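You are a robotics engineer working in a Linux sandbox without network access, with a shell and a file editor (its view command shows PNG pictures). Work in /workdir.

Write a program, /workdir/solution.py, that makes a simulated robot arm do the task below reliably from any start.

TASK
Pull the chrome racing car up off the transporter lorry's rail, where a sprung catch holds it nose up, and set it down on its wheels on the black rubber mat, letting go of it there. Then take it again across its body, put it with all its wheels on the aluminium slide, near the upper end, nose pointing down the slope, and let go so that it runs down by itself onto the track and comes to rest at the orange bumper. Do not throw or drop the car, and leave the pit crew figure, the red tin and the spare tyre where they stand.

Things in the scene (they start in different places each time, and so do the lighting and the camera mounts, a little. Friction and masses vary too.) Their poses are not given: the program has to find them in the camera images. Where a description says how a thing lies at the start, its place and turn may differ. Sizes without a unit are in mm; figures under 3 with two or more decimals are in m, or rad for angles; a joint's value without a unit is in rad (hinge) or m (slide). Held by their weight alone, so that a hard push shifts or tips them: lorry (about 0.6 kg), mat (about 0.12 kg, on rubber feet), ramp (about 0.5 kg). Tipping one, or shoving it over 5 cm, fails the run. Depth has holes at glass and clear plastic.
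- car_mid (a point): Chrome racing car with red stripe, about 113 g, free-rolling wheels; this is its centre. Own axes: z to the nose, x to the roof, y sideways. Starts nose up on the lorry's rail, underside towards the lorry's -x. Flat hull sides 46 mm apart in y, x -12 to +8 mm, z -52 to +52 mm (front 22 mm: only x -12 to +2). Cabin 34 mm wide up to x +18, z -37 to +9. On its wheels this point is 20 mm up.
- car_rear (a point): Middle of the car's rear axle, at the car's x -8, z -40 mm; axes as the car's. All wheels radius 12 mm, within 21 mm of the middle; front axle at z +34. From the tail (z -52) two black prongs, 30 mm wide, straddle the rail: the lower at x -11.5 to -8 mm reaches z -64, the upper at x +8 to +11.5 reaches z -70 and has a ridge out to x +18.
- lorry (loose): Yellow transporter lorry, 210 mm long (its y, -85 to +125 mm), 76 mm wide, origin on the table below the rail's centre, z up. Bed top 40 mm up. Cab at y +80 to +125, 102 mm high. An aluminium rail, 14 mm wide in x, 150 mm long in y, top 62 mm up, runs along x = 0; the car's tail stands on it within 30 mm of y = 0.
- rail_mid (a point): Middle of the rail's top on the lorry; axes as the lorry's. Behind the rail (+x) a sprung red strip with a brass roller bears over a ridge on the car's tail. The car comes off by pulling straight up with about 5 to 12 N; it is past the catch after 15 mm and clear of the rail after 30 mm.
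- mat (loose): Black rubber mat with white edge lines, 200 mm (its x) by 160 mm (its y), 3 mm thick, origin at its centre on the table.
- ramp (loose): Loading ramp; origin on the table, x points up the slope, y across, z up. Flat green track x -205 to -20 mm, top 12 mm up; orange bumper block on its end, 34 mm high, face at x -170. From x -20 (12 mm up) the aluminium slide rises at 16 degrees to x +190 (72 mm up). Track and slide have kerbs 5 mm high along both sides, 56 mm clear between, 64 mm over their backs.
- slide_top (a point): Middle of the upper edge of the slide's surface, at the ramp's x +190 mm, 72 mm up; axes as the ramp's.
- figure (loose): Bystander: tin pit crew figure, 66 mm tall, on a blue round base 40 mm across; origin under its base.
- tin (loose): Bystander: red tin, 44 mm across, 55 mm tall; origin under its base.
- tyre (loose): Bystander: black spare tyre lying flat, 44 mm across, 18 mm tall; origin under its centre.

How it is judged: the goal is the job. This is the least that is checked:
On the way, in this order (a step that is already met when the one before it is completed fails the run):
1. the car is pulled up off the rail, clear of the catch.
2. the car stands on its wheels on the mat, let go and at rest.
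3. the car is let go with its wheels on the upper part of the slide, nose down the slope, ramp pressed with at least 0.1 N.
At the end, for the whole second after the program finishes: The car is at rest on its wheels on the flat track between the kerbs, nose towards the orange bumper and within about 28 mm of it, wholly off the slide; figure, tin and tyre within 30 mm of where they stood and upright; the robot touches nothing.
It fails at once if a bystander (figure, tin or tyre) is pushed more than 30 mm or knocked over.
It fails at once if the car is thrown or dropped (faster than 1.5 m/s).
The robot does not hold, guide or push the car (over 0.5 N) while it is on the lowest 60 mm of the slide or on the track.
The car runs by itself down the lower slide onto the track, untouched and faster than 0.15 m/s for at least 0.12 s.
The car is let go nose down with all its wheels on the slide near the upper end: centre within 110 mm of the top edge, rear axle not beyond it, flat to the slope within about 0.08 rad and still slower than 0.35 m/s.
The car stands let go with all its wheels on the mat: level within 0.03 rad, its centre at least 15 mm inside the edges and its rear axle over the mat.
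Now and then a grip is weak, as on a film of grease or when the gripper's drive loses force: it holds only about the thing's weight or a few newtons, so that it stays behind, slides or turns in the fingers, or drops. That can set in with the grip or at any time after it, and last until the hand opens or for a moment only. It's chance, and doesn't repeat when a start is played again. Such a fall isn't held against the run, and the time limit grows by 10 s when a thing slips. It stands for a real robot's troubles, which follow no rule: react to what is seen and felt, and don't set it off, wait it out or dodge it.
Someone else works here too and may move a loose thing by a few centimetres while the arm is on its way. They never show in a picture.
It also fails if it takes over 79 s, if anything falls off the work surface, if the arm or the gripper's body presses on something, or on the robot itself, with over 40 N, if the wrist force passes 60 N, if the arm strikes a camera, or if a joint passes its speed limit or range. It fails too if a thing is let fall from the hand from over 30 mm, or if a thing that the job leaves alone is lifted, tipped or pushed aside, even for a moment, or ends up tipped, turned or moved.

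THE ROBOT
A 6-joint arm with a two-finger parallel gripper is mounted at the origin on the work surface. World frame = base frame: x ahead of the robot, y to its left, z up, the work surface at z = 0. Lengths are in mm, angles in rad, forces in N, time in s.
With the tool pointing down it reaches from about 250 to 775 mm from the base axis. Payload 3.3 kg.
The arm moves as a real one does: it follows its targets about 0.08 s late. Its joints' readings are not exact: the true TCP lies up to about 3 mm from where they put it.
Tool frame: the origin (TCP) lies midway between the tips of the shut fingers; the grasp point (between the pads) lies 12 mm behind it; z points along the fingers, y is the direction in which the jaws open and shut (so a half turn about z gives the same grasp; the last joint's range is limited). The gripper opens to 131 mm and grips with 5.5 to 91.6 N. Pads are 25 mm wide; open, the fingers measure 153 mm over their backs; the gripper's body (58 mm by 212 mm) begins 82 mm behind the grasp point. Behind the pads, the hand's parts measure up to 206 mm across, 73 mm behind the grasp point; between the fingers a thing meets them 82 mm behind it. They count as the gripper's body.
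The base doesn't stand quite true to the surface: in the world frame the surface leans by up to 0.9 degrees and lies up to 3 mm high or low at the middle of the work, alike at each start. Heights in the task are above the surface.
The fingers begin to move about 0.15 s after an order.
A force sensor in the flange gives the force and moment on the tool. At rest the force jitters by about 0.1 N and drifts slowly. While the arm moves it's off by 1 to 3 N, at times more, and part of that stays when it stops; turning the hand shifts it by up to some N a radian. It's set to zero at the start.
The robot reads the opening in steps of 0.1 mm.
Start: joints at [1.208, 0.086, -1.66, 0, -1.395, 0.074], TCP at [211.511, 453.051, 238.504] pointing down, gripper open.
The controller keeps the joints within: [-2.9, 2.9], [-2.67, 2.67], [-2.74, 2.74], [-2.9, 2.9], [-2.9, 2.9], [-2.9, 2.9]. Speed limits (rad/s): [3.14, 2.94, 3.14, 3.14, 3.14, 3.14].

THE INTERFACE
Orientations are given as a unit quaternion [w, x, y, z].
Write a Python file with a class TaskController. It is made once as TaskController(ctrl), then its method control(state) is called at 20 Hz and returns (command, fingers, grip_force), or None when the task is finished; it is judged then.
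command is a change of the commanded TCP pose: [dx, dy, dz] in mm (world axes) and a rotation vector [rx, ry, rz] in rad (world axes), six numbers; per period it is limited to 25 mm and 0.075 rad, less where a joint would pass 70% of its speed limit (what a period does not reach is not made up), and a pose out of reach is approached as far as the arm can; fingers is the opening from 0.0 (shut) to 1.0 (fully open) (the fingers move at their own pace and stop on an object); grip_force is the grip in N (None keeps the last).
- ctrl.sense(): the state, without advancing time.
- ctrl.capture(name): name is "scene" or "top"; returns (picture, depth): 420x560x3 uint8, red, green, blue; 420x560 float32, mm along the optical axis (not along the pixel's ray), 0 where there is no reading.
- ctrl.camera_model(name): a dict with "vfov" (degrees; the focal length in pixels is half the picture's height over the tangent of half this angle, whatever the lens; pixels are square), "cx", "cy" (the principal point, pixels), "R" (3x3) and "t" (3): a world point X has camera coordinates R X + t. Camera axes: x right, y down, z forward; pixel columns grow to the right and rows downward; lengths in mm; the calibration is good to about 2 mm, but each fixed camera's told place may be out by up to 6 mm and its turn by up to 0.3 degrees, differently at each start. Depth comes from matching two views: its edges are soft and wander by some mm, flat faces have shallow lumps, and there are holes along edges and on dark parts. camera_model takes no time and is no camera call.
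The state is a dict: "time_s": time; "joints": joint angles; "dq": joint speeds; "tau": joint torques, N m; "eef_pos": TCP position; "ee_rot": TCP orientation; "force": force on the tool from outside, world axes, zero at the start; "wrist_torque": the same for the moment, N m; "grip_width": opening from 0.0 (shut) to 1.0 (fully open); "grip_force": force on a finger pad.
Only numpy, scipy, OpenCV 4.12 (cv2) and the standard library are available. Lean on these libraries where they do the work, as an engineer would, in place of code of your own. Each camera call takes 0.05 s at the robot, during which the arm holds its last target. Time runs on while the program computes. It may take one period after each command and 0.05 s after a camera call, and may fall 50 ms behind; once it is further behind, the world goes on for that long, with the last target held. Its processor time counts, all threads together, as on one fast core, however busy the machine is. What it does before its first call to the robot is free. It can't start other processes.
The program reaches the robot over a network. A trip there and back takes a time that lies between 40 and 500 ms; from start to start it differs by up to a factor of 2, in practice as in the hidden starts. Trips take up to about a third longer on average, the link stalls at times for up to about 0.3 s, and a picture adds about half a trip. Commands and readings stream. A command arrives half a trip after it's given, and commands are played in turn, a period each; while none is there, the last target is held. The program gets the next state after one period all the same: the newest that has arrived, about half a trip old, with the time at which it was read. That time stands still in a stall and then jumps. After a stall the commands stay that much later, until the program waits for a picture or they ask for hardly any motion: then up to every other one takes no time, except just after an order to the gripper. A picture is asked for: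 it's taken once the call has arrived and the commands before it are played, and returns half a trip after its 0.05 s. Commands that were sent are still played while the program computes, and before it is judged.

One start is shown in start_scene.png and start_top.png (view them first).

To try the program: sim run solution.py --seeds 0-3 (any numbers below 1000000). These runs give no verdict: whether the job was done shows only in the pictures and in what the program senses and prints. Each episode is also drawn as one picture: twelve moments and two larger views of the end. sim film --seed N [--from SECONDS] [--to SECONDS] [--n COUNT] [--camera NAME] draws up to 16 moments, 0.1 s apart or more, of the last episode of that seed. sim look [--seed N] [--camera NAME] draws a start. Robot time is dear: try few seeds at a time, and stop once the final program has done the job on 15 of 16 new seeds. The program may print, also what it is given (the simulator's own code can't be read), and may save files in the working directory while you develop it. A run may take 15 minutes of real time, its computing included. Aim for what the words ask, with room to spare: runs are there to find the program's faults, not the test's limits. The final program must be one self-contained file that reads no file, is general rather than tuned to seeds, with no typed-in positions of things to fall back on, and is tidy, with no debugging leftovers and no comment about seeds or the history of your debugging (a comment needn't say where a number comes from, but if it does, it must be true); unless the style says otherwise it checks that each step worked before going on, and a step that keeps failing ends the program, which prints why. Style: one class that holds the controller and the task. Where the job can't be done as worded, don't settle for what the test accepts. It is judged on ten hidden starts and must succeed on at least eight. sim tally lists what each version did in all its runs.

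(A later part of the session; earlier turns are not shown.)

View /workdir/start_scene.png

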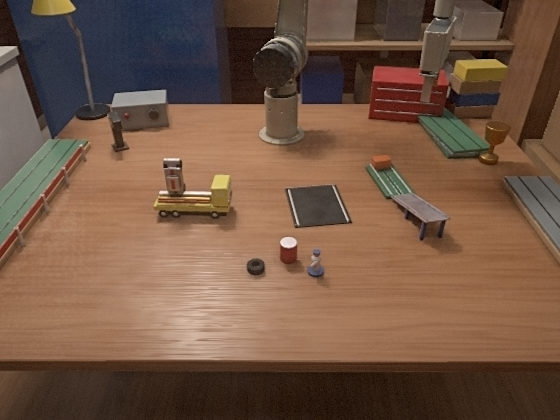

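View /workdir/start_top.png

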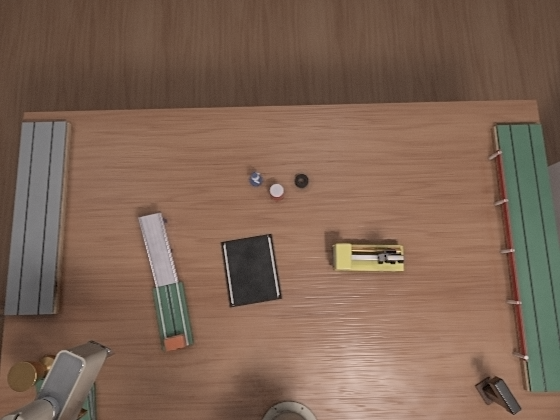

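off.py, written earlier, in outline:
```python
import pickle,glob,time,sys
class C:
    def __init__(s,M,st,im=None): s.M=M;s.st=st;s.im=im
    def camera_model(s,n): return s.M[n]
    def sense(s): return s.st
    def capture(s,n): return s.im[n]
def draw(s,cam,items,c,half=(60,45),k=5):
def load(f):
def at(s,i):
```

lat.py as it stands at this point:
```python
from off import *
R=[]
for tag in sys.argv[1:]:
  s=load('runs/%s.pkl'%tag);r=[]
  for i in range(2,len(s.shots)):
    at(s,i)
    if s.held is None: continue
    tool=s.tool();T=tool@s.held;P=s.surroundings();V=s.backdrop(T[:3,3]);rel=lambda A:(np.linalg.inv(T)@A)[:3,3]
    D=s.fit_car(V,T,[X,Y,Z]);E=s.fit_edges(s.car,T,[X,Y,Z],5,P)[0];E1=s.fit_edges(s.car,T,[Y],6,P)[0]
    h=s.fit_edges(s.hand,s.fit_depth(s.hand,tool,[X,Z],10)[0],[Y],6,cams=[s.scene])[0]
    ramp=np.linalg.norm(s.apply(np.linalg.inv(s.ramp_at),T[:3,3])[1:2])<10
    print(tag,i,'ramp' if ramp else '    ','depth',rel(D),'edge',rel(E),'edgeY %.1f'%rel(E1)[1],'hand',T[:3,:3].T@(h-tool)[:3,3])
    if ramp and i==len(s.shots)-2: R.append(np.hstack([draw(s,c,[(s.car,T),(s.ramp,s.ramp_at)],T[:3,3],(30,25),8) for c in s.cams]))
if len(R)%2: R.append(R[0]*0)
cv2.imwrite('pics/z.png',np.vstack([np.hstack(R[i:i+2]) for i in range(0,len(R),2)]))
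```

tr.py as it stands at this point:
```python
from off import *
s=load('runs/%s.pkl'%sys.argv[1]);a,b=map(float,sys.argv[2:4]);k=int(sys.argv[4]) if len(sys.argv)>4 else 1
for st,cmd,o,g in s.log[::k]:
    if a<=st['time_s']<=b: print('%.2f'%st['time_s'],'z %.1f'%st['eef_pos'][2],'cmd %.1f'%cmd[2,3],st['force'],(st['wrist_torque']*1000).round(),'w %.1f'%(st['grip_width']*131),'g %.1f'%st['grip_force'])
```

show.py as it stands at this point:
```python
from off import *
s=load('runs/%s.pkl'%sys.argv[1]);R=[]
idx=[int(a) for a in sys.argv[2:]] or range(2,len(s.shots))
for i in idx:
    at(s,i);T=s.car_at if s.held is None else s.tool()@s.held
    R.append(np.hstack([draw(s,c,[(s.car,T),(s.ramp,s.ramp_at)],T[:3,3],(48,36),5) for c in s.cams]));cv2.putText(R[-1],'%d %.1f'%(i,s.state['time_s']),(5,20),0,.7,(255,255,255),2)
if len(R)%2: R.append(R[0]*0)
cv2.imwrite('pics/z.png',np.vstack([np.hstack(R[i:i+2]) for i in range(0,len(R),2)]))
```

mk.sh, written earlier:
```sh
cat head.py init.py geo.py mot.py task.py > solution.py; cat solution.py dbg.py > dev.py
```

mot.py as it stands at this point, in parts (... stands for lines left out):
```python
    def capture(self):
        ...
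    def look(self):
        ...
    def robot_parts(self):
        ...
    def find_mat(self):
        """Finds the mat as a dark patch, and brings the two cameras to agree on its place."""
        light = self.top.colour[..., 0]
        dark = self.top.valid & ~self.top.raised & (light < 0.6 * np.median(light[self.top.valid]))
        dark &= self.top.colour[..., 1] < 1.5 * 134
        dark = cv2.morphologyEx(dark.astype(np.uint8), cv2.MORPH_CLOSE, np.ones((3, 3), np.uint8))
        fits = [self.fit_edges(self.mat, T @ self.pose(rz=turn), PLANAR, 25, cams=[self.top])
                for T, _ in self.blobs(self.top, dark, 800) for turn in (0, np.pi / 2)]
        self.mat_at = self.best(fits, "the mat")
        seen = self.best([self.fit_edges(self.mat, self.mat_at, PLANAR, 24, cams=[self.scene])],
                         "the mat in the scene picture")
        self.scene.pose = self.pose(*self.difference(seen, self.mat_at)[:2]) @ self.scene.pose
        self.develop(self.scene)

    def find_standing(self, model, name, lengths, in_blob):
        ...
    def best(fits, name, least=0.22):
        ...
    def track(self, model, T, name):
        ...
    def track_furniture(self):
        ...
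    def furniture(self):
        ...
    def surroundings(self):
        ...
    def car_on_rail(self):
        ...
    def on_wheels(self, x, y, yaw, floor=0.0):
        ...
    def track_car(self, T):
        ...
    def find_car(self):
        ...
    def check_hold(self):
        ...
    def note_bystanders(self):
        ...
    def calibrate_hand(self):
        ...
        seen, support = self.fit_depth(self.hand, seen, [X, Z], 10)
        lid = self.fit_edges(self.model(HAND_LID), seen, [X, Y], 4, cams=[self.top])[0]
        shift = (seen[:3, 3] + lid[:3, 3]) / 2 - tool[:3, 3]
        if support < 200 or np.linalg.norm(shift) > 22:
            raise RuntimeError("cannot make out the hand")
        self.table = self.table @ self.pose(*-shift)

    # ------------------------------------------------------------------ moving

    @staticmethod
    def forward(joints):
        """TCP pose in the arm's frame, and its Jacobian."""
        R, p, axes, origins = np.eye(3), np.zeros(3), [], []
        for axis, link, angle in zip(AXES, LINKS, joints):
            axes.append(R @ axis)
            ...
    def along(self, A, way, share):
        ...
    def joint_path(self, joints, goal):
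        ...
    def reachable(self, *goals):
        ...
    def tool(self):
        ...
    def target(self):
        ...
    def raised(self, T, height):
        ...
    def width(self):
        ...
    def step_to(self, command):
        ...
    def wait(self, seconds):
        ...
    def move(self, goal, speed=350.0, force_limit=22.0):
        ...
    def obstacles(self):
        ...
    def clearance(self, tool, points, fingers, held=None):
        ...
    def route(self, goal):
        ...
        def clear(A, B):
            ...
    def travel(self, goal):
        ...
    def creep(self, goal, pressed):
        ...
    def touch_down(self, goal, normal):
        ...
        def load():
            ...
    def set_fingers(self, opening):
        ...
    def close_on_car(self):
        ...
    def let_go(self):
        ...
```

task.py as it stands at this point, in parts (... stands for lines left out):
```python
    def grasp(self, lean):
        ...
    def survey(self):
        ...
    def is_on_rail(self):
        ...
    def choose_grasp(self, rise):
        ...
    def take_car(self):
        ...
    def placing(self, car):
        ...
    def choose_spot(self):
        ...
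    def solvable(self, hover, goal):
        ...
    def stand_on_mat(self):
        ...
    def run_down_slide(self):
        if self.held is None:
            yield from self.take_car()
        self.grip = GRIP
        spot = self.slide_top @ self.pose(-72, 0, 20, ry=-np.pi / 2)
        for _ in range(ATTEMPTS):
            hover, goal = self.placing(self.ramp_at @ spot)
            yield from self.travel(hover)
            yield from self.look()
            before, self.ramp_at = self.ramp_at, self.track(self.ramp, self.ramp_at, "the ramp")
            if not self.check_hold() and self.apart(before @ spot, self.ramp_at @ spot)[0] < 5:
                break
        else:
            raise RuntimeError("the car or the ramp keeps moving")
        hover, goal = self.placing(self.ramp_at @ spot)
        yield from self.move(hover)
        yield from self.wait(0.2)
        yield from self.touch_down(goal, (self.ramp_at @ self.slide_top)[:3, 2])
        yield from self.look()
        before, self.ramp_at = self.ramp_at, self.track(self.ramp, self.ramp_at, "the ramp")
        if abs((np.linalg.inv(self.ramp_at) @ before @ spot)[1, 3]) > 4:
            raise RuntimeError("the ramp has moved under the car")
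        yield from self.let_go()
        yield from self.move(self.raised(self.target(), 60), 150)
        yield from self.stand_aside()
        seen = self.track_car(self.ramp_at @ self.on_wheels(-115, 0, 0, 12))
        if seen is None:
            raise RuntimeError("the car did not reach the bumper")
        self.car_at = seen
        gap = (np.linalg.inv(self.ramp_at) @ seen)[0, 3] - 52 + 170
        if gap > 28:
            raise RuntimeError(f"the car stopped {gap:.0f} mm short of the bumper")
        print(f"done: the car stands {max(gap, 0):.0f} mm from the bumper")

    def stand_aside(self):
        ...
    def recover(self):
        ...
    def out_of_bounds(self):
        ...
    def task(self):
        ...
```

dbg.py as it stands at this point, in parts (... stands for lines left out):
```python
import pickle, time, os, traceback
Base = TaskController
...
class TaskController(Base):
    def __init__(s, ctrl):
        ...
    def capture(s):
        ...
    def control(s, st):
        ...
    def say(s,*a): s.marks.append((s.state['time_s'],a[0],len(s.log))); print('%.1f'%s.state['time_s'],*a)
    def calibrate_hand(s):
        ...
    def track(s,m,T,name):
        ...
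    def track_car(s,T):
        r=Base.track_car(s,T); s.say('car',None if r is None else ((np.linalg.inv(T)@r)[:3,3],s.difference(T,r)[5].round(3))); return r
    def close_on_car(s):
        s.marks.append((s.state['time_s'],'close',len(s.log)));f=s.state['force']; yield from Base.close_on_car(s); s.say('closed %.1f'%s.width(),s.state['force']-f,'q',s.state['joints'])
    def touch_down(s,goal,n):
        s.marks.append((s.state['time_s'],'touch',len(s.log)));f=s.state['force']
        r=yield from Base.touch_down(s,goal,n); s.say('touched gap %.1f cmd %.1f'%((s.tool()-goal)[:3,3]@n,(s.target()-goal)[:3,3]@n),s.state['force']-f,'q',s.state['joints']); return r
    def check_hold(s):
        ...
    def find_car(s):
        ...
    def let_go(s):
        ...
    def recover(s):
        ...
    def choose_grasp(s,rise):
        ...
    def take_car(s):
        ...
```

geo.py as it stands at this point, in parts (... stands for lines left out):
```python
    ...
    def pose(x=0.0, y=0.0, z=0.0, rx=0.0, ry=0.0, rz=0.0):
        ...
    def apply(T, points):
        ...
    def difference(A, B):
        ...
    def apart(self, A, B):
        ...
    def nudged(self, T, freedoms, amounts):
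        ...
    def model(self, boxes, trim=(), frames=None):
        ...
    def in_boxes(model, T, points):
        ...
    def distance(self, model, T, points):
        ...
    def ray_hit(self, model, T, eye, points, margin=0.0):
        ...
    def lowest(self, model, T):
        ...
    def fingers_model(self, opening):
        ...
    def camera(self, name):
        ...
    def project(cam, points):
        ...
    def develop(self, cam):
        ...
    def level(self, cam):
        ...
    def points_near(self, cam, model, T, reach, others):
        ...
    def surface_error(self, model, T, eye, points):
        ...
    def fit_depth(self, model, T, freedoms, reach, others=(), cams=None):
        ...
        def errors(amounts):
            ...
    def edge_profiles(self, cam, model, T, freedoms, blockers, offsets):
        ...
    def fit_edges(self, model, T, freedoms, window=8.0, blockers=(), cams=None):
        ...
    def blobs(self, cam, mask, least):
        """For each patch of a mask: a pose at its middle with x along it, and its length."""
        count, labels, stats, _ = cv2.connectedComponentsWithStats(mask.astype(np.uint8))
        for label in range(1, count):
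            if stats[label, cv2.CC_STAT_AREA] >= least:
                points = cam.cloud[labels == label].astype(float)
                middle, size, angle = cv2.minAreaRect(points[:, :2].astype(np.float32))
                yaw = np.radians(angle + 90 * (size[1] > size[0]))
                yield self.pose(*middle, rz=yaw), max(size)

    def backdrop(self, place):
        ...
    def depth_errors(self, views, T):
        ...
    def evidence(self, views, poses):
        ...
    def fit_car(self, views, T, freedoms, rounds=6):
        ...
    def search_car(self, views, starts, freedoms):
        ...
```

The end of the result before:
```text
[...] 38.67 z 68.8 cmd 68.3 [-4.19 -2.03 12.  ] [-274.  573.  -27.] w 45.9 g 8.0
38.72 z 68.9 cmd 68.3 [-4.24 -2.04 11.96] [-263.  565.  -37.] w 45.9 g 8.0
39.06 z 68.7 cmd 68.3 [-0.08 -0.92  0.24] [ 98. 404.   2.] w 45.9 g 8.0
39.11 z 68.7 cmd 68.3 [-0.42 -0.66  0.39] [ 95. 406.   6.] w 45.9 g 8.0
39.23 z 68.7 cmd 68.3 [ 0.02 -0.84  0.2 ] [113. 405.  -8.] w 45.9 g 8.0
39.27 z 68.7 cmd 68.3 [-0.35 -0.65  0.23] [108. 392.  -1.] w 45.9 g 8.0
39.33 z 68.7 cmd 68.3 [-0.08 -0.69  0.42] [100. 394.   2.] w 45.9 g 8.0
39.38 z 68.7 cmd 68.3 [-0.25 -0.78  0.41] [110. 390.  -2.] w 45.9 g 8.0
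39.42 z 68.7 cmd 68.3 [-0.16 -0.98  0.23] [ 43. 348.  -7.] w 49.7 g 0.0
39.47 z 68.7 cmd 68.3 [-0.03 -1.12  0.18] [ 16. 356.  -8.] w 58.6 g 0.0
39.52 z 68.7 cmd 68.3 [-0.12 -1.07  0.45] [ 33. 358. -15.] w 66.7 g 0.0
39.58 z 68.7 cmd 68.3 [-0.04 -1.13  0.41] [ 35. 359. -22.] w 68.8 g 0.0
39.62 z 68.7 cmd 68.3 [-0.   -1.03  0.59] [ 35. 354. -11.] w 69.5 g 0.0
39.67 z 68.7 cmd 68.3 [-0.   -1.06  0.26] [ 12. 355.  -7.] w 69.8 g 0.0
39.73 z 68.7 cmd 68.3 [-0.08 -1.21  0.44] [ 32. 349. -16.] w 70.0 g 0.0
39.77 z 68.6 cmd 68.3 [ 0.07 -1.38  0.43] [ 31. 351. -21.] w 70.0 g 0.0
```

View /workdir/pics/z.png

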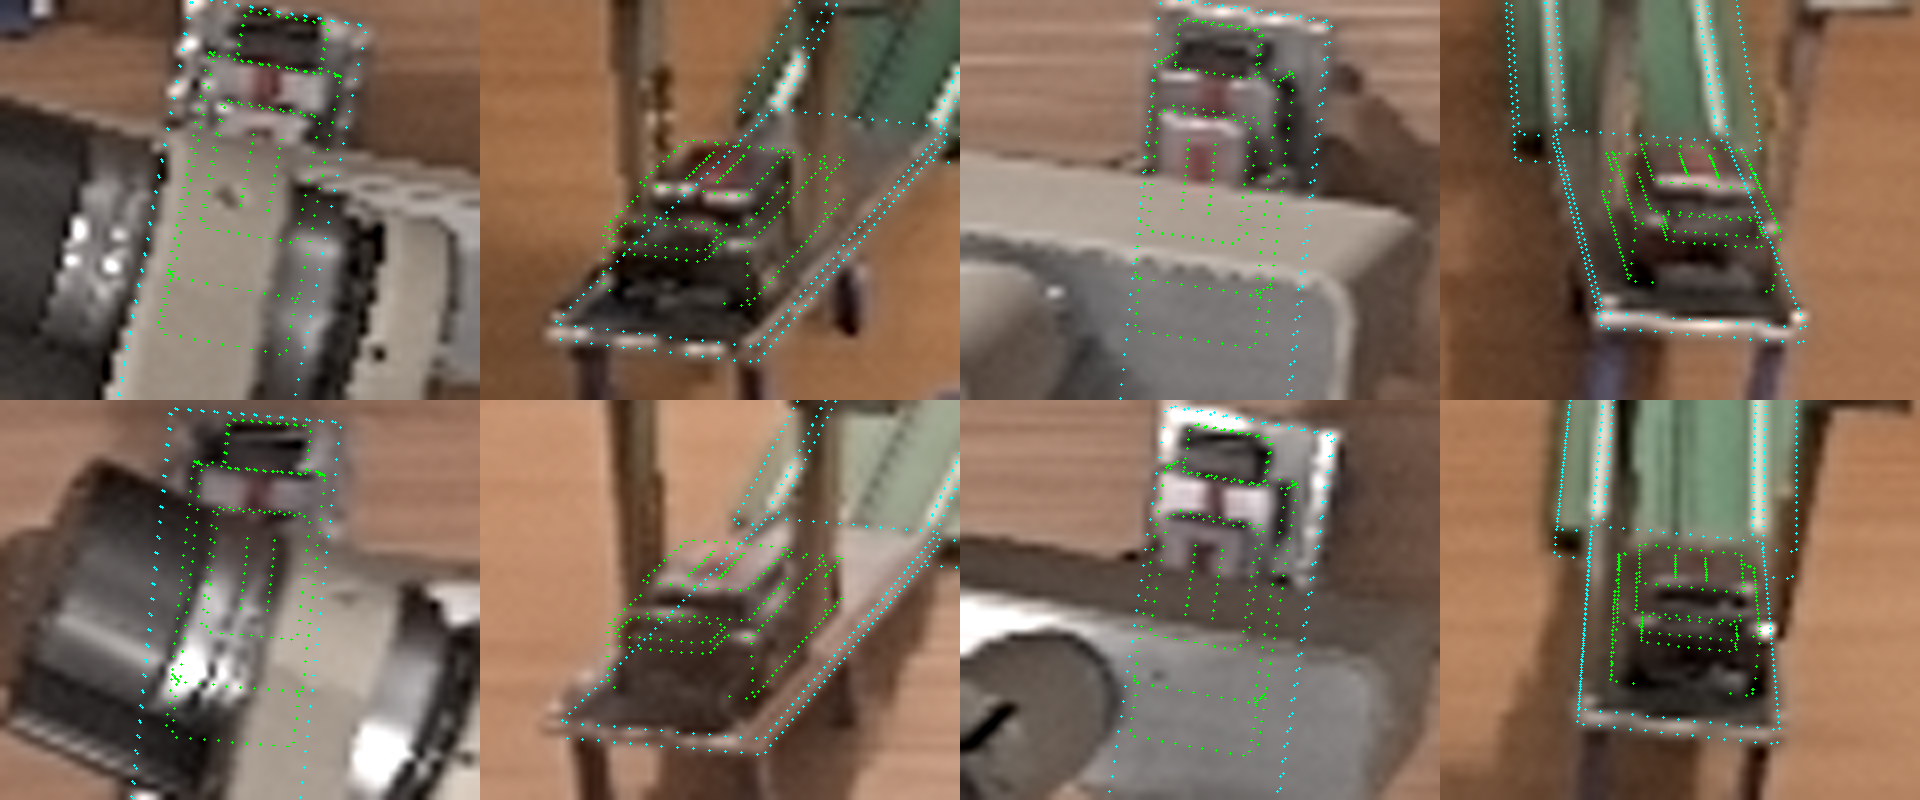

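```bash
cd /workdir; python3 - <<'E'
s=open('mot.py').read()
s=s.replace('''    # ------------------------------------------------------------------ moving
''','''    def trim_sideways(self):
        """Corrects the table frame across the held car, from where it and the hand are seen."""
        tool = self.tool()
        car = tool @ self.held
        hand = self.fit_depth(self.hand, tool, [X, Z], 10)[0]
        shifts = [self.fit_edges(self.hand, hand, [Y], 6, cams=[self.scene])[0] - tool,
                  self.fit_edges(self.car, car, [Y], 6, self.surroundings())[0] - car,
                  self.fit_car(self.backdrop(car[:3, 3]), car, [X, Y, Z]) - car]
        across = car[:3, 1]
        shift = np.clip(np.median([across @ shift[:3, 3] for shift in shifts]), -4, 4)
        self.table = self.table @ self.pose(*-shift * across)

    # ------------------------------------------------------------------ moving
''')
open('mot.py','w').write(s)
s=open('task.py').read()
s=s.replace('''        hover, goal = self.placing(self.ramp_at @ spot)
        yield from self.move(hover)
''','''        self.trim_sideways()
        hover, goal = self.placing(self.ramp_at @ spot)
        yield from self.move(hover, 100)
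''')
open('task.py','w').write(s)
s=open('dbg.py').read()
s=s.replace("        r=Base.track_car(s,T); s.say('car',None if r is None else ((np.linalg.inv(T)@r)[:3,3],s.difference(T,r)[5].round(3))); return r","""        r=Base.track_car(s,T)
        if r is None or s.apart(r,T)[0]>2: s.say('car',None if r is None else (np.linalg.inv(T)@r)[1:3,3])
        return r""").replace(",'q',s.state['joints'])",")")
s+='''    def trim_sideways(s):
        a=s.table; Base.trim_sideways(s); s.say('trim',s.difference(a,s.table)[:2])
'''
open('dbg.py','w').write(s)
E
sh mk.sh; sim run dev.py --seeds 6-13 | grep -v "drawn"
```

```text
seed 6: ran (1.6 s)
  peaks (forces smoothed over 0.04 s; joint_speed as a share of its limit): {'wrist_N': 0.03, 'joint_speed': 0.0}
  printed:
    tag 643392
    stopped: cannot make out the mat in the scene picture
seed 7: ran (37.98 s, 0.77 s of it while the program computed)
  peaks (forces smoothed over 0.04 s; joint_speed as a share of its limit): {'wrist_N': 18.32, 'joint_speed': 0.55}
  printed:
    tag 633179
    2.8 calib [ 1.28 -0.03  3.91] table z at 500 1.3
    2.8 grasp [35.  0.]
    8.9 closed 45.7 [-0.11 -0.52  1.38]
    11.2 pull peak 6.1 lorry shift [0.   0.   0.01]
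    17.9 touched gap 4.6 cmd 4.5 [-6.87 -1.96 17.15]
    18.6 let go, load was [-6.53 -2.13 15.31]
    20.0 car [ 3.73 -4.1 ]
    20.0 grasp [90.  0.]
    24.1 closed 45.7 [-0.13  0.15  1.38]
    27.8 trim [ 0.38 -2.98]
    32.1 touched gap -0.6 cmd -0.9 [-3.43 -2.51 11.38]
    33.3 let go, load was [-3.56 -1.67 10.42]
    36.6 car [-4.    4.35]
    done: the car stands 0 mm from the bumper
    WEAK 10.1-10.1 n=1 min 10.2
seed 8: ran (23.28 s, 1.75 s of it while the program computed)
  peaks (forces smoothed over 0.04 s; joint_speed as a share of its limit): {'wrist_N': 4.91, 'joint_speed': 0.28}
  printed:
    tag 629001
    3.9 calib [19.68 -2.2   3.13] table z at 500 3.6
    3.9 grasp [35.  0.]
    stand_on_mat: the car is no longer where it was
    7.1 recover
    10.2 grasp [35.  0.]
    stand_on_mat: the fingers closed to 39 mm, not on the hull
    15.9 recover
    stand_on_mat: cannot make out the car
    19.6 recover
    stand_on_mat: cannot make out the car
    stopped: stand_on_mat failed 4 times
seed 9: ran (42.64 s, 1.14 s of it while the program computed)
  peaks (forces smoothed over 0.04 s; joint_speed as a share of its limit): {'wrist_N': 12.74, 'joint_speed': 0.58}; upsets: ['mat was moved 22 mm at 13.4 s']
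  printed:
    tag 646686
    3.1 calib [-3.91 -5.09 -0.38] table z at 500 2.9
    3.1 grasp [30.  0.]
    9.1 closed 45.7 [-0.73 -0.15  0.93]
    11.3 pull peak 5.0 lorry shift [0.99 0.1  0.  ]
    15.5 track the mat [-18.68 -10.9    0.01]
    20.4 touched gap 2.4 cmd 2.0 [-4.46 -0.66 13.39]
    21.0 let go, load was [-4.72 -1.15 11.74]
    22.4 car [5.04 0.82]
    22.4 grasp [90.  0.]
    26.7 closed 45.7 [-0.72  0.36  1.08]
    30.7 track the ramp [ 4.28 -1.29 -0.01]
    32.0 trim [ 0.27 -1.71]
    36.2 touched gap -0.0 cmd -0.4 [-2.82 -1.5  10.55]
    37.8 let go, load was [-2.97 -1.    9.76]
    41.2 car [-5.09  4.93]
    done: the car stands 0 mm from the bumper
seed 10: ran (1.57 s)
  peaks (forces smoothed over 0.04 s; joint_speed as a share of its limit): {'wrist_N': 0.03, 'joint_speed': 0.0}
  printed:
    tag 631068
    stopped: cannot make out the mat in the scene picture
seed 11: ran (1.77 s, 0.15 s of it while the program computed)
  peaks (forces smoothed over 0.04 s; joint_speed as a share of its limit): {'wrist_N': 0.03, 'joint_speed': 0.0}
  printed:
    tag 606118
    stopped: cannot make out the car on the rail
seed 12: ran (38.1 s, 0.92 s of it while the program computed)
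  peaks (forces smoothed over 0.04 s; joint_speed as a share of its limit): {'wrist_N': 9.56, 'joint_speed': 0.54}
  printed:
    tag 617641
    2.7 calib [ 2.11 -5.3   5.77] table z at 500 2.4
    2.7 grasp [35.  0.]
    9.1 closed 45.5 [0.02 0.3  1.56]
    11.3 pull peak 5.0 lorry shift [ 0.8  -2.09  0.02]
    17.4 touched gap 7.0 cmd 6.4 [-2.15  1.33 10.75]
    18.0 let go, load was [-2.12  1.44  9.27]
    19.4 car [-0.16 -2.66]
    19.4 grasp [90.  0.]
    23.7 closed 45.7 [-0.3  -0.84  0.16]
    27.5 trim [-0.46 -2.96]
    31.7 touched gap -3.7 cmd -4.0 [-0.4   0.03  1.86]
    33.1 let go, load was [-0.32  0.57  0.02]
    36.8 car [-5.77  2.77]
    done: the car stands 0 mm from the bumper
seed 13: ran (55.38 s, 1.39 s of it while the program computed)
  peaks (forces smoothed over 0.04 s; joint_speed as a share of its limit): {'wrist_N': 12.61, 'joint_speed': 0.55}; upsets: ['mat was moved 32 mm at 1.6 s']
  printed:
    tag 624278
    2.8 calib [-3.46 -6.35 -0.03] table z at 500 1.9
    2.8 grasp [35.  0.]
    9.0 closed 45.7 [-0.29 -0.1   1.14]
    11.3 pull peak 5.9 lorry shift [-1.99  0.21  0.01]
    15.2 track the mat [-17.66 -26.67   0.01]
    19.6 touched gap 4.4 cmd 3.0 [-0.93 -1.35  9.53]
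    20.3 let go, load was [-0.94 -1.52  7.92]
    stand_on_mat: a pose is out of the arm's reach
    20.3 recover
    24.4 found [448.96 102.11  23.  ] up in car [1. 0. 0.]
    24.4 grasp [90.  0.]
    29.8 closed 45.8 [ 0.34 -0.53  0.21]
    35.3 touched gap -0.5 cmd -0.8 [-1.19 -2.73 13.63]
    35.9 let go, load was [-1.12 -3.36 12.22]
    37.4 grasp [90.  0.]
    41.0 closed 45.9 [-0.25 -0.7   1.07]
    44.5 trim [-0.35 -1.72]
    48.8 touched gap -0.8 cmd -1.3 [-3.39 -0.14 11.07]
    50.1 let go, load was [-2.84 -0.42  9.58]
    54.0 car [5.8  0.81]
    done: the car stands 2 mm from the bumper
8 run
```

```bash
cd /workdir; export OMP_NUM_THREADS=1 OPENBLAS_NUM_THREADS=1; cat > t7.py <<'E'
from off import *
R=[]
for tag in sys.argv[1:]:
  s=load('runs/%s.pkl'%tag);s.ctrl.im={c.name:x[:2] for c,x in zip(s.cams,s.shots[0]['img'])}
  try: next(s.survey())
  except RuntimeError as e: print(e)
  print(tag,[round(s.fit_edges(s.mat,s.mat_at,PLANAR,2,cams=[c])[1],2) for c in s.cams])
  it=[(m,T) for m,T in((s.mat,s.mat_at),(s.lorry,s.lorry_at),(s.ramp,s.ramp_at),(s.car,s.car_at)) if T is not None]
  R.append(np.hstack([draw(s,c,it,np.array([500,0,0.]),(160,75),3) for c in s.cams]))
cv2.imwrite('pics/z.png',np.vstack(R))
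E
python3 t7.py 643392 629001 631068 606118
```

View /workdir/pics/z.png

```text
cannot make out the mat in the scene picture
643392 [0.24, 0.22]
629001 [0.34, 0.32]
cannot make out the mat in the scene picture
631068 [0.33, 0.26]
cannot make out the car on the rail
606118 [0.33, 0.6]
```

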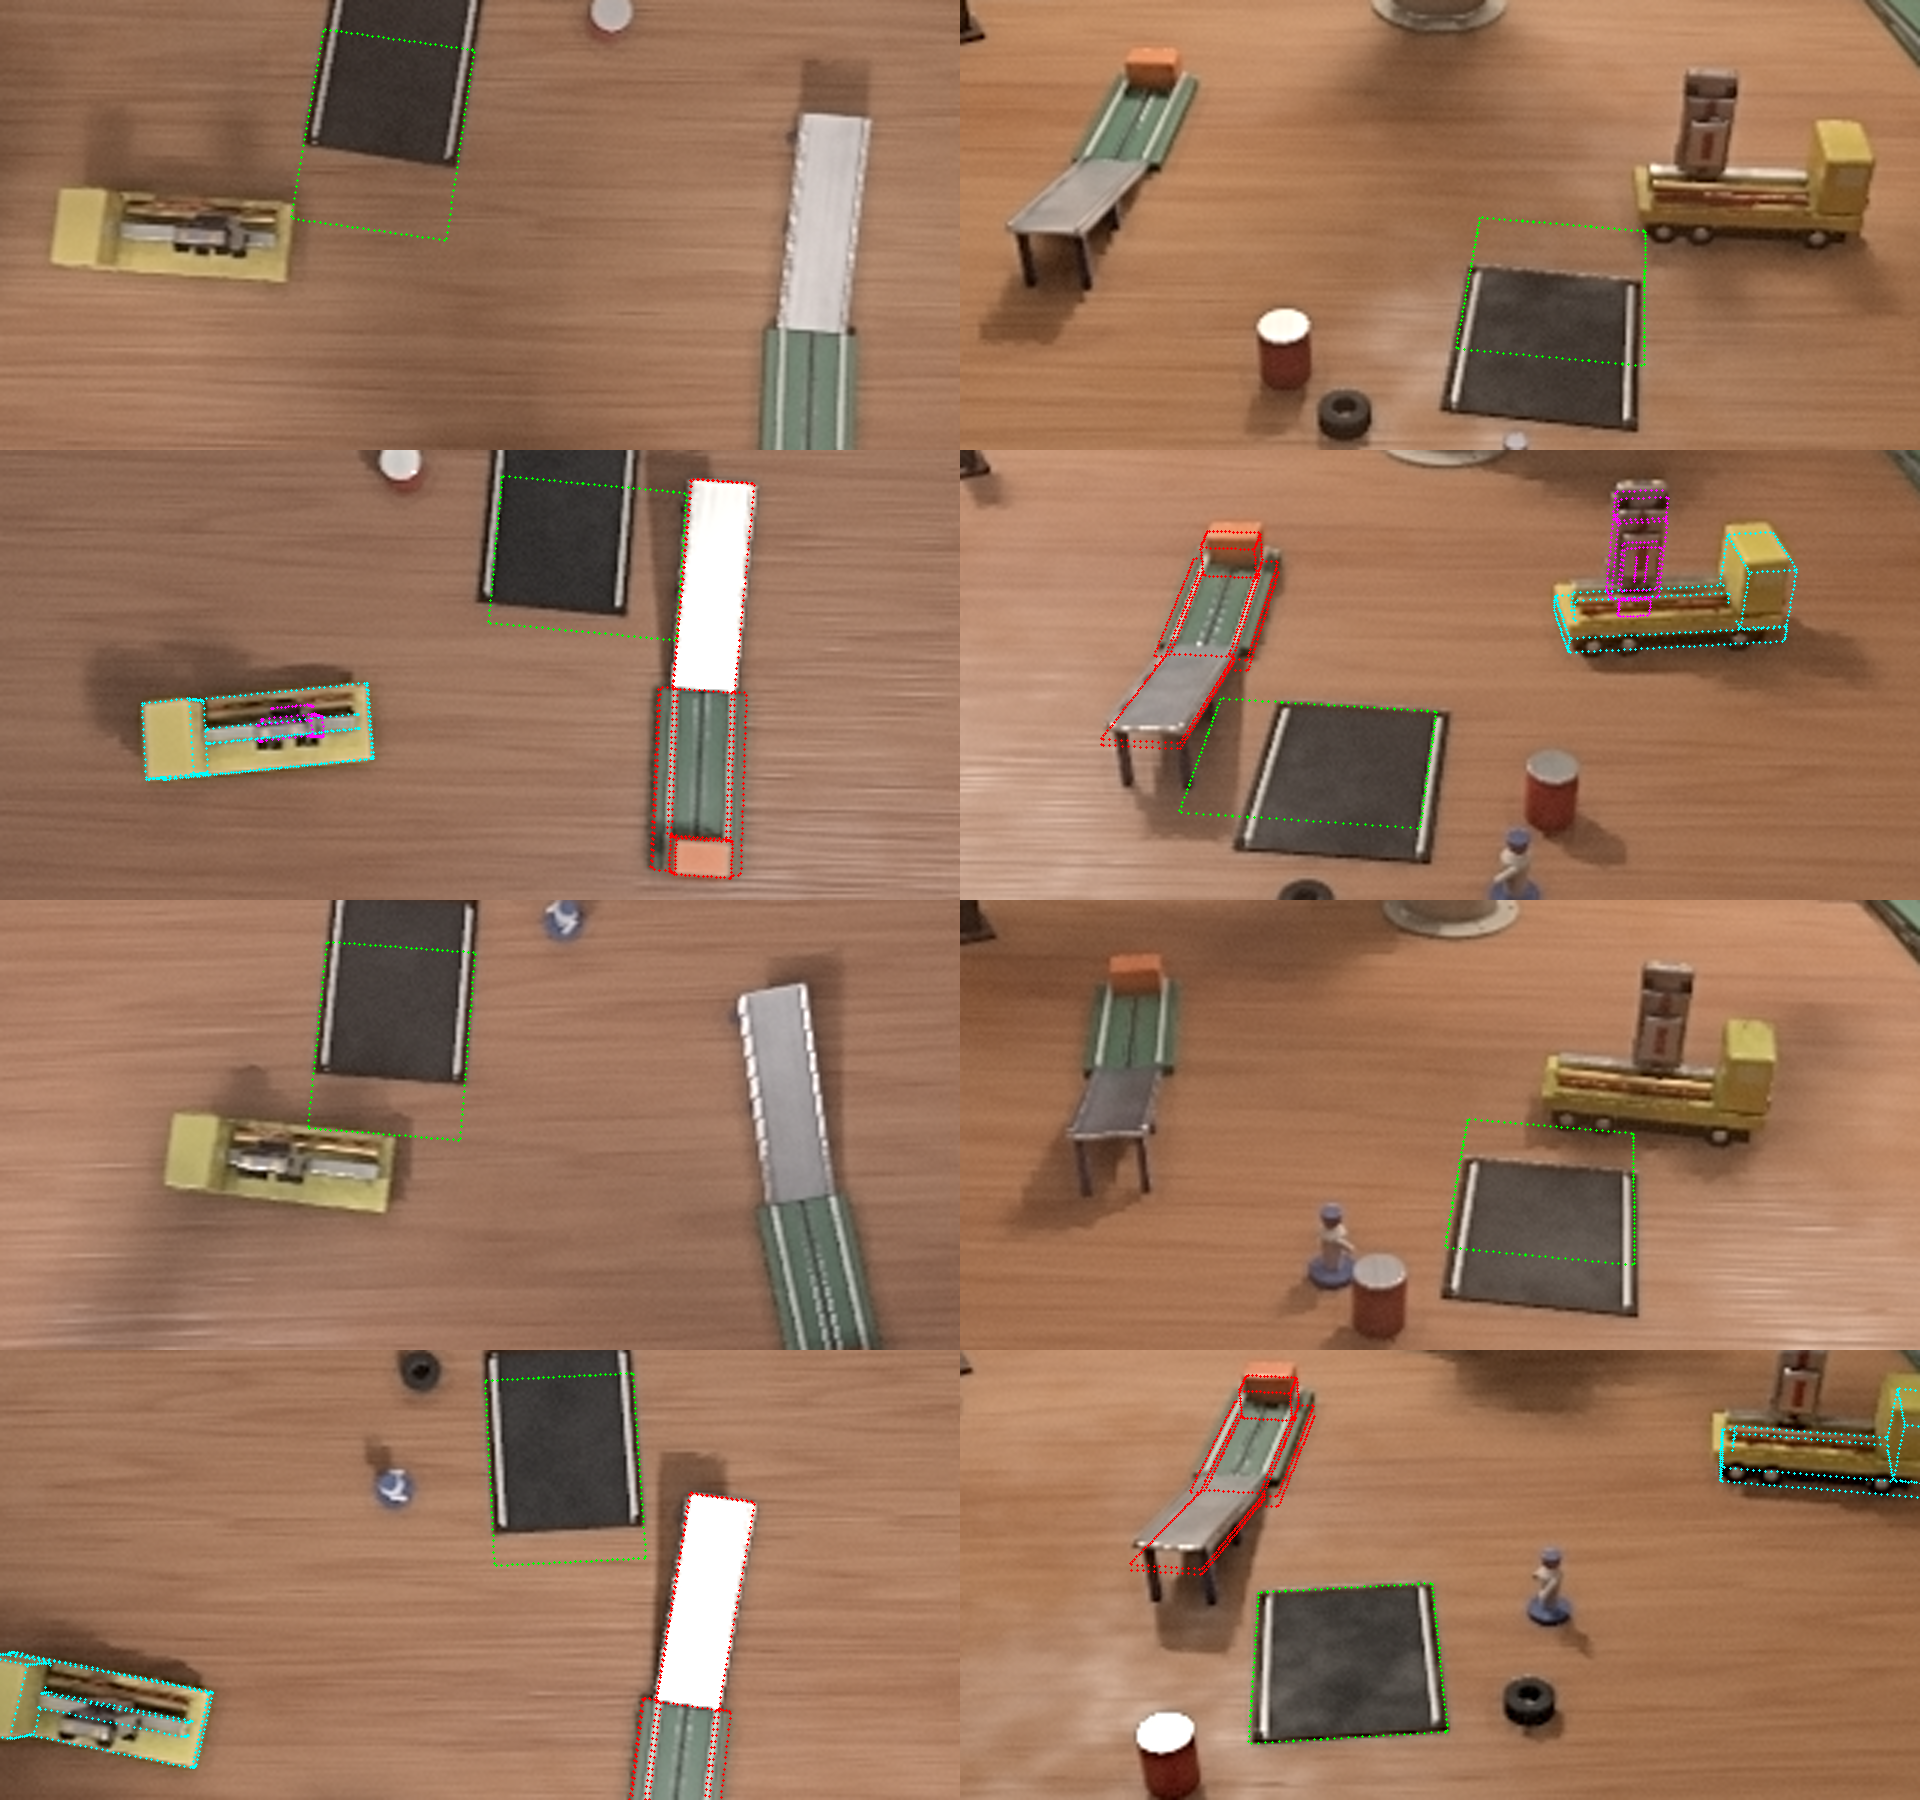

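```bash
cd /workdir; export OMP_NUM_THREADS=1 OPENBLAS_NUM_THREADS=1; python3 - <<'E'
s=open('geo.py').read()
s=s.replace("cam.cloud[labels == label]","cam.cloud[(labels == label) & cam.valid]")
open('geo.py','w').write(s)
s=open('mot.py').read()
s=s.replace('self.best(fits, "the mat")','self.best(fits, "the mat", 0.42)').replace('"the mat in the scene picture")','"the mat in the scene picture", 0.38)')
open('mot.py','w').write(s)
E
sh mk.sh; cat > t8.py <<'E'
from off import *
for f in sorted(glob.glob('runs/*.pkl')):
  s=load(f);s.ctrl.im={c.name:x[:2] for c,x in zip(s.cams,s.shots[0]['img'])}
  try: next(s.survey())
  except RuntimeError as e: print(f,e);continue
  q=lambda m,T:[round(s.fit_edges(m,T,PLANAR,2,cams=[c])[1],2) for c in s.cams]
  d=lambda m,T:s.difference(*[s.fit_edges(m,T,PLANAR,4,cams=[c])[0] for c in s.cams])[:2]
  print(f[5:11],q(s.mat,s.mat_at),q(s.lorry,s.lorry_at),q(s.ramp,s.ramp_at),d(s.lorry,s.lorry_at),d(s.ramp,s.ramp_at),'mat',s.mat_at[:2,3].round(),'lorry',s.lorry_at[:2,3].round(),'ramp',s.ramp_at[:2,3].round(),s.evidence(s.backdrop(s.car_at[:3,3]),[s.car_at]).round())
E
python3 t8.py; python3 lat.py 617641 633179 624278; python3 tr.py 617641 15.5 17.5 2;  python3 tr.py 617641 29.5 32 2; python3 show.py 617641
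```

View /workdir/pics/z.png

```text
606118 [0.61, 0.6] [0.5, 0.33] [0.55, 0.32] [-0.39 -1.96] [ 0.85 -1.13] mat [649. -85.] lorry [362. 369.] ramp [ 389. -212.] [373.]
610373 [0.58, 0.53] [0.47, 0.38] [0.47, 0.31] [-0.37  1.99] [-1.27 -1.84] mat [502.  87.] lorry [ 579. -351.] ramp [418. 315.] [569.]
617641 [0.58, 0.47] [0.58, 0.34] [0.48, 0.28] [ 1.8  -1.82] [-2.97  0.46] mat [443. 109.] lorry [ 419. -372.] ramp [400. 370.] [397.]
623810 [0.61, 0.59] [0.44, 0.36] [0.53, 0.36] [ 0.99 -0.15] [0.05 0.3 ] mat [580.  20.] lorry [566. 300.] ramp [ 494. -167.] [573.]
624278 [0.55, 0.53] [0.51, 0.37] [0.47, 0.34] [-1.88  1.21] [-1.93 -0.94] mat [464. 124.] lorry [ 492. -234.] ramp [505. 275.] [437.]
624690 [0.58, 0.54] [0.5, 0.38] [0.51, 0.3] [ 1.11 -3.12] [-4.92  0.91] mat [585.  21.] lorry [ 457. -353.] ramp [455. 247.] [492.]
629001 [0.59, 0.56] [0.56, 0.34] [0.54, 0.33] [-0.99 -0.12] [-4.05 -0.79] mat [672. -80.] lorry [441. 198.] ramp [ 511. -232.] [391.]
629988 [0.57, 0.53] [0.57, 0.36] [0.52, 0.33] [-0.06 -0.29] [-0.09  1.  ] mat [568. -31.] lorry [512. 217.] ramp [ 480. -279.] [421.]
631068 [0.58, 0.55] [0.53, 0.32] [0.49, 0.28] [ 0.9  -0.74] [-0.22  1.58] mat [654.  85.] lorry [467. 179.] ramp [ 436. -318.] [476.]
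632021 [0.6, 0.54] [0.56, 0.39] [0.54, 0.3] [0.73 1.56] [-3.03 -0.9 ] mat [470.  31.] lorry [ 552. -244.] ramp [382. 311.] [502.]
633179 [0.57, 0.51] [0.51, 0.38] [0.48, 0.3] [-3.89  1.35] [0. 0.] mat [509.  90.] lorry [ 536. -331.] ramp [384. 375.] [411.]
643392 [0.56, 0.58] [0.43, 0.35] [0.47, 0.33] [-0.03 -0.7 ] [2.06 0.88] mat [672.  94.] lorry [485. 274.] ramp [ 425. -331.] [487.]
646686 [0.57, 0.56] [0.47, 0.36] [0.46, 0.37] [1.47 1.18] [-3.6  -2.65] mat [518.  -1.] lorry [ 588. -322.] ramp [435. 379.] [482.]
646804 [0.6, 0.51] [0.5, 0.33] [0.52, 0.31] [-3.94  0.68] [-0.13 -0.99] mat [501.  17.] lorry [544. 221.] ramp [ 501. -238.] [552.]
617641 3      depth [-3.72 -1.82 -5.15] edge [-5.  -0.5 -0. ] edgeY 0.0 hand [-0.52 -4.5  -0.31]
617641 4      depth [-4.81 -1.14 -1.32] edge [-6.  -2.5 -1.9] edgeY -2.5 hand [-0.69 -9.6  -2.5 ]
617641 7 ramp depth [1.53 5.55 1.68] edge [3.75 2.5  0.  ] edgeY 3.0 hand [-1.17  0.9   0.  ]
617641 8 ramp depth [5.89 4.7  0.94] edge [-3.75  1.5   5.  ] edgeY 1.5 hand [-1.34 -1.5   0.01]
633179 3      depth [-0.98 -3.04 -7.72] edge [-2.5 -3.1 -5. ] edgeY 0.5 hand [ 1.36 -4.5  -1.93]
633179 4      depth [-2.12  3.67 -3.82] edge [-3.75  5.   -2.75] edgeY 4.5 hand [-1.66  6.    3.05]
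633179 7 ramp depth [1.42 3.9  3.92] edge [-0.25  2.5   0.25] edgeY 2.5 hand [-0.3  -0.4   2.27]
633179 8 ramp depth [2.71 3.45 1.98] edge [ 3.75 -1.    0.  ] edgeY -0.5 hand [ 0.02 -4.5   1.89]
624278 3      depth [-3.3   0.03 -1.79] edge [-0.25  2.25  2.25] edgeY 2.1 hand [-0.67  1.2  -1.61]
624278 4      depth [-0.33  5.35 -2.72] edge [-1.    7.   -3.05] edgeY 7.3 hand [ 1.32 10.6  -2.55]
624278 5      depth [-3.87  4.24  1.15] edge [-4.75  6.   -1.25] edgeY 5.0 hand [-1.77  3.3   0.14]
624278 8      depth [-0.46  2.77  1.71] edge [-1.25  1.25  0.  ] edgeY 2.5 hand [-1.16 -0.3   1.72]
624278 11 ramp depth [4.07 1.68 2.08] edge [3.75 1.   0.  ] edgeY 1.5 hand [-1.24  2.    2.43]
624278 12 ramp depth [1.21 0.89 4.62] edge [ 3.75 -0.25  0.  ] edgeY 0.0 hand [-1.38  0.8   2.57]
15.53 z 42.4 cmd 38.4 [-0.13  0.7  -1.15] [-1133.   625.   -28.] w 45.5 g 45.0
15.63 z 40.1 cmd 36.6 [-0.38  0.81 -1.12] [-1126.   605.   -31.] w 45.5 g 45.0
15.73 z 38.2 cmd 34.8 [-0.22  0.65 -1.17] [-1113.   614.   -31.] w 45.5 g 45.0
15.83 z 36.4 cmd 33.2 [-0.67  0.35 -1.45] [-1109.   606.   -13.] w 45.5 g 45.0
15.93 z 34.7 cmd 31.8 [-0.41  0.7  -1.47] [-1134.   603.   -30.] w 45.5 g 45.0
16.03 z 33.0 cmd 30.6 [-0.13  0.81 -1.03] [-1124.   600.   -21.] w 45.5 g 45.0
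16.12 z 31.8 cmd 29.6 [-0.36  0.31 -0.71] [-1125.   632.   -43.] w 45.5 g 45.0
16.23 z 30.8 cmd 29.1 [-1.45  0.9   4.86] [-270.  255.  206.] w 45.5 g 45.0
16.32 z 30.5 cmd 29.1 [-2.03  1.18  7.43] [165. 194. 470.] w 45.9 g 8.0
16.43 z 30.3 cmd 29.1 [-2.47  1.55  9.2 ] [541.  19. 448.] w 45.9 g 8.0
16.52 z 30.3 cmd 29.1 [-2.37  1.71  9.27] [561.  21. 431.] w 45.9 g 8.0
16.63 z 30.3 cmd 29.1 [-2.42  1.71  9.4 ] [557.  20. 429.] w 45.9 g 8.0
16.73 z 30.3 cmd 29.1 [-2.38  1.58  9.46] [554.  22. 432.] w 45.9 g 8.0
16.82 z 30.3 cmd 29.1 [-2.56  1.69  9.56] [558.  13. 423.] w 45.9 g 8.0
16.93 z 30.3 cmd 29.2 [-2.51  1.59  9.55] [557.  33. 418.] w 45.9 g 8.0
17.03 z 30.3 cmd 29.3 [-2.4   1.57  9.34] [560.  19. 436.] w 45.9 g 8.0
17.12 z 30.3 cmd 29.5 [-2.51  1.74  9.26] [562.  24. 434.] w 45.9 g 8.0
17.23 z 30.3 cmd 29.6 [-2.56  1.68  9.17] [560.  32. 428.] w 45.9 g 8.0
17.33 z 30.3 cmd 29.7 [-2.55  1.61  9.08] [554.  16. 436.] w 45.9 g 8.0
17.43 z 30.3 cmd 29.7 [-2.67  1.79  9.27] [560.  23. 435.] w 45.9 g 8.0
29.52 z 77.7 cmd 75.4 [-0.09  1.35 -0.57] [ 12. 413.   4.] w 45.7 g 45.0
29.62 z 76.6 cmd 74.6 [ 0.27  1.07 -0.97] [  6. 420.   9.] w 45.7 g 45.0
29.73 z 75.6 cmd 73.9 [ 0.15  1.44 -1.11] [ 19. 434.  12.] w 45.7 g 45.0
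29.82 z 74.9 cmd 73.2 [-0.06  1.18 -1.07] [ 17. 430.   5.] w 45.7 g 45.0
29.93 z 74.1 cmd 72.5 [ 0.26  0.64 -1.04] [ 12. 422.  -3.] w 45.7 g 45.0
30.03 z 73.5 cmd 71.9 [ 0.46  1.44 -1.19] [ 10. 419. -10.] w 45.7 g 45.0
30.07 z 73.2 cmd 71.5 [ 0.23  1.13 -1.08] [ 13. 439.  12.] w 45.7 g 45.0
30.23 z 72.2 cmd 70.9 [-0.18  1.57 -1.28] [-11. 426.  20.] w 45.7 g 45.0
30.33 z 71.7 cmd 70.2 [ 0.11  1.19 -1.33] [ -2. 429.  13.] w 45.7 g 45.0
30.43 z 71.1 cmd 69.5 [ 0.01  0.89 -1.12] [ -5. 424.   5.] w 45.7 g 45.0
30.52 z 70.4 cmd 68.8 [-0.07  1.26 -1.05] [ 12. 413.  23.] w 45.7 g 45.0
30.62 z 69.7 cmd 68.2 [-0.42  1.03 -0.32] [  8. 447.   5.] w 45.7 g 45.0
30.73 z 69.4 cmd 68.2 [-3.17  1.35  8.06] [-159.  741.  -42.] w 45.7 g 45.0
30.83 z 69.3 cmd 68.2 [-2.9   1.87  7.43] [-92. 560. -15.] w 45.9 g 8.0
30.93 z 69.3 cmd 68.2 [-2.93  1.47  7.72] [-107.  572.  -22.] w 45.9 g 8.0
31.02 z 69.0 cmd 68.2 [-0.57  1.72  0.66] [  3. 409.  28.] w 45.9 g 8.0
31.12 z 68.7 cmd 67.5 [-0.43  1.93  0.91] [108. 368.  34.] w 45.9 g 8.0
31.23 z 68.6 cmd 66.8 [-0.02  2.24  0.75] [113. 367.  41.] w 45.9 g 8.0
31.33 z 67.9 cmd 66.1 [-0.04  2.03  1.14] [127. 366.  51.] w 45.9 g 8.0
31.42 z 67.3 cmd 65.6 [-0.15  1.72  1.16] [130. 374.  45.] w 45.9 g 8.0
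31.42 z 67.3 cmd 65.6 [-0.15  1.72  1.16] [130. 374.  45.] w 45.9 g 8.0
31.62 z 65.9 cmd 65.6 [-0.39  1.72  0.5 ] [143. 364.  43.] w 45.9 g 8.0
31.73 z 65.9 cmd 65.6 [-0.28  1.55  0.83] [100. 366.  25.] w 45.9 g 8.0
31.83 z 65.9 cmd 65.6 [-0.44  1.57  0.35] [123. 419.  19.] w 45.9 g 8.0
31.93 z 65.9 cmd 65.6 [-0.5   1.54  0.19] [139. 422.  37.] w 45.9 g 8.0
```

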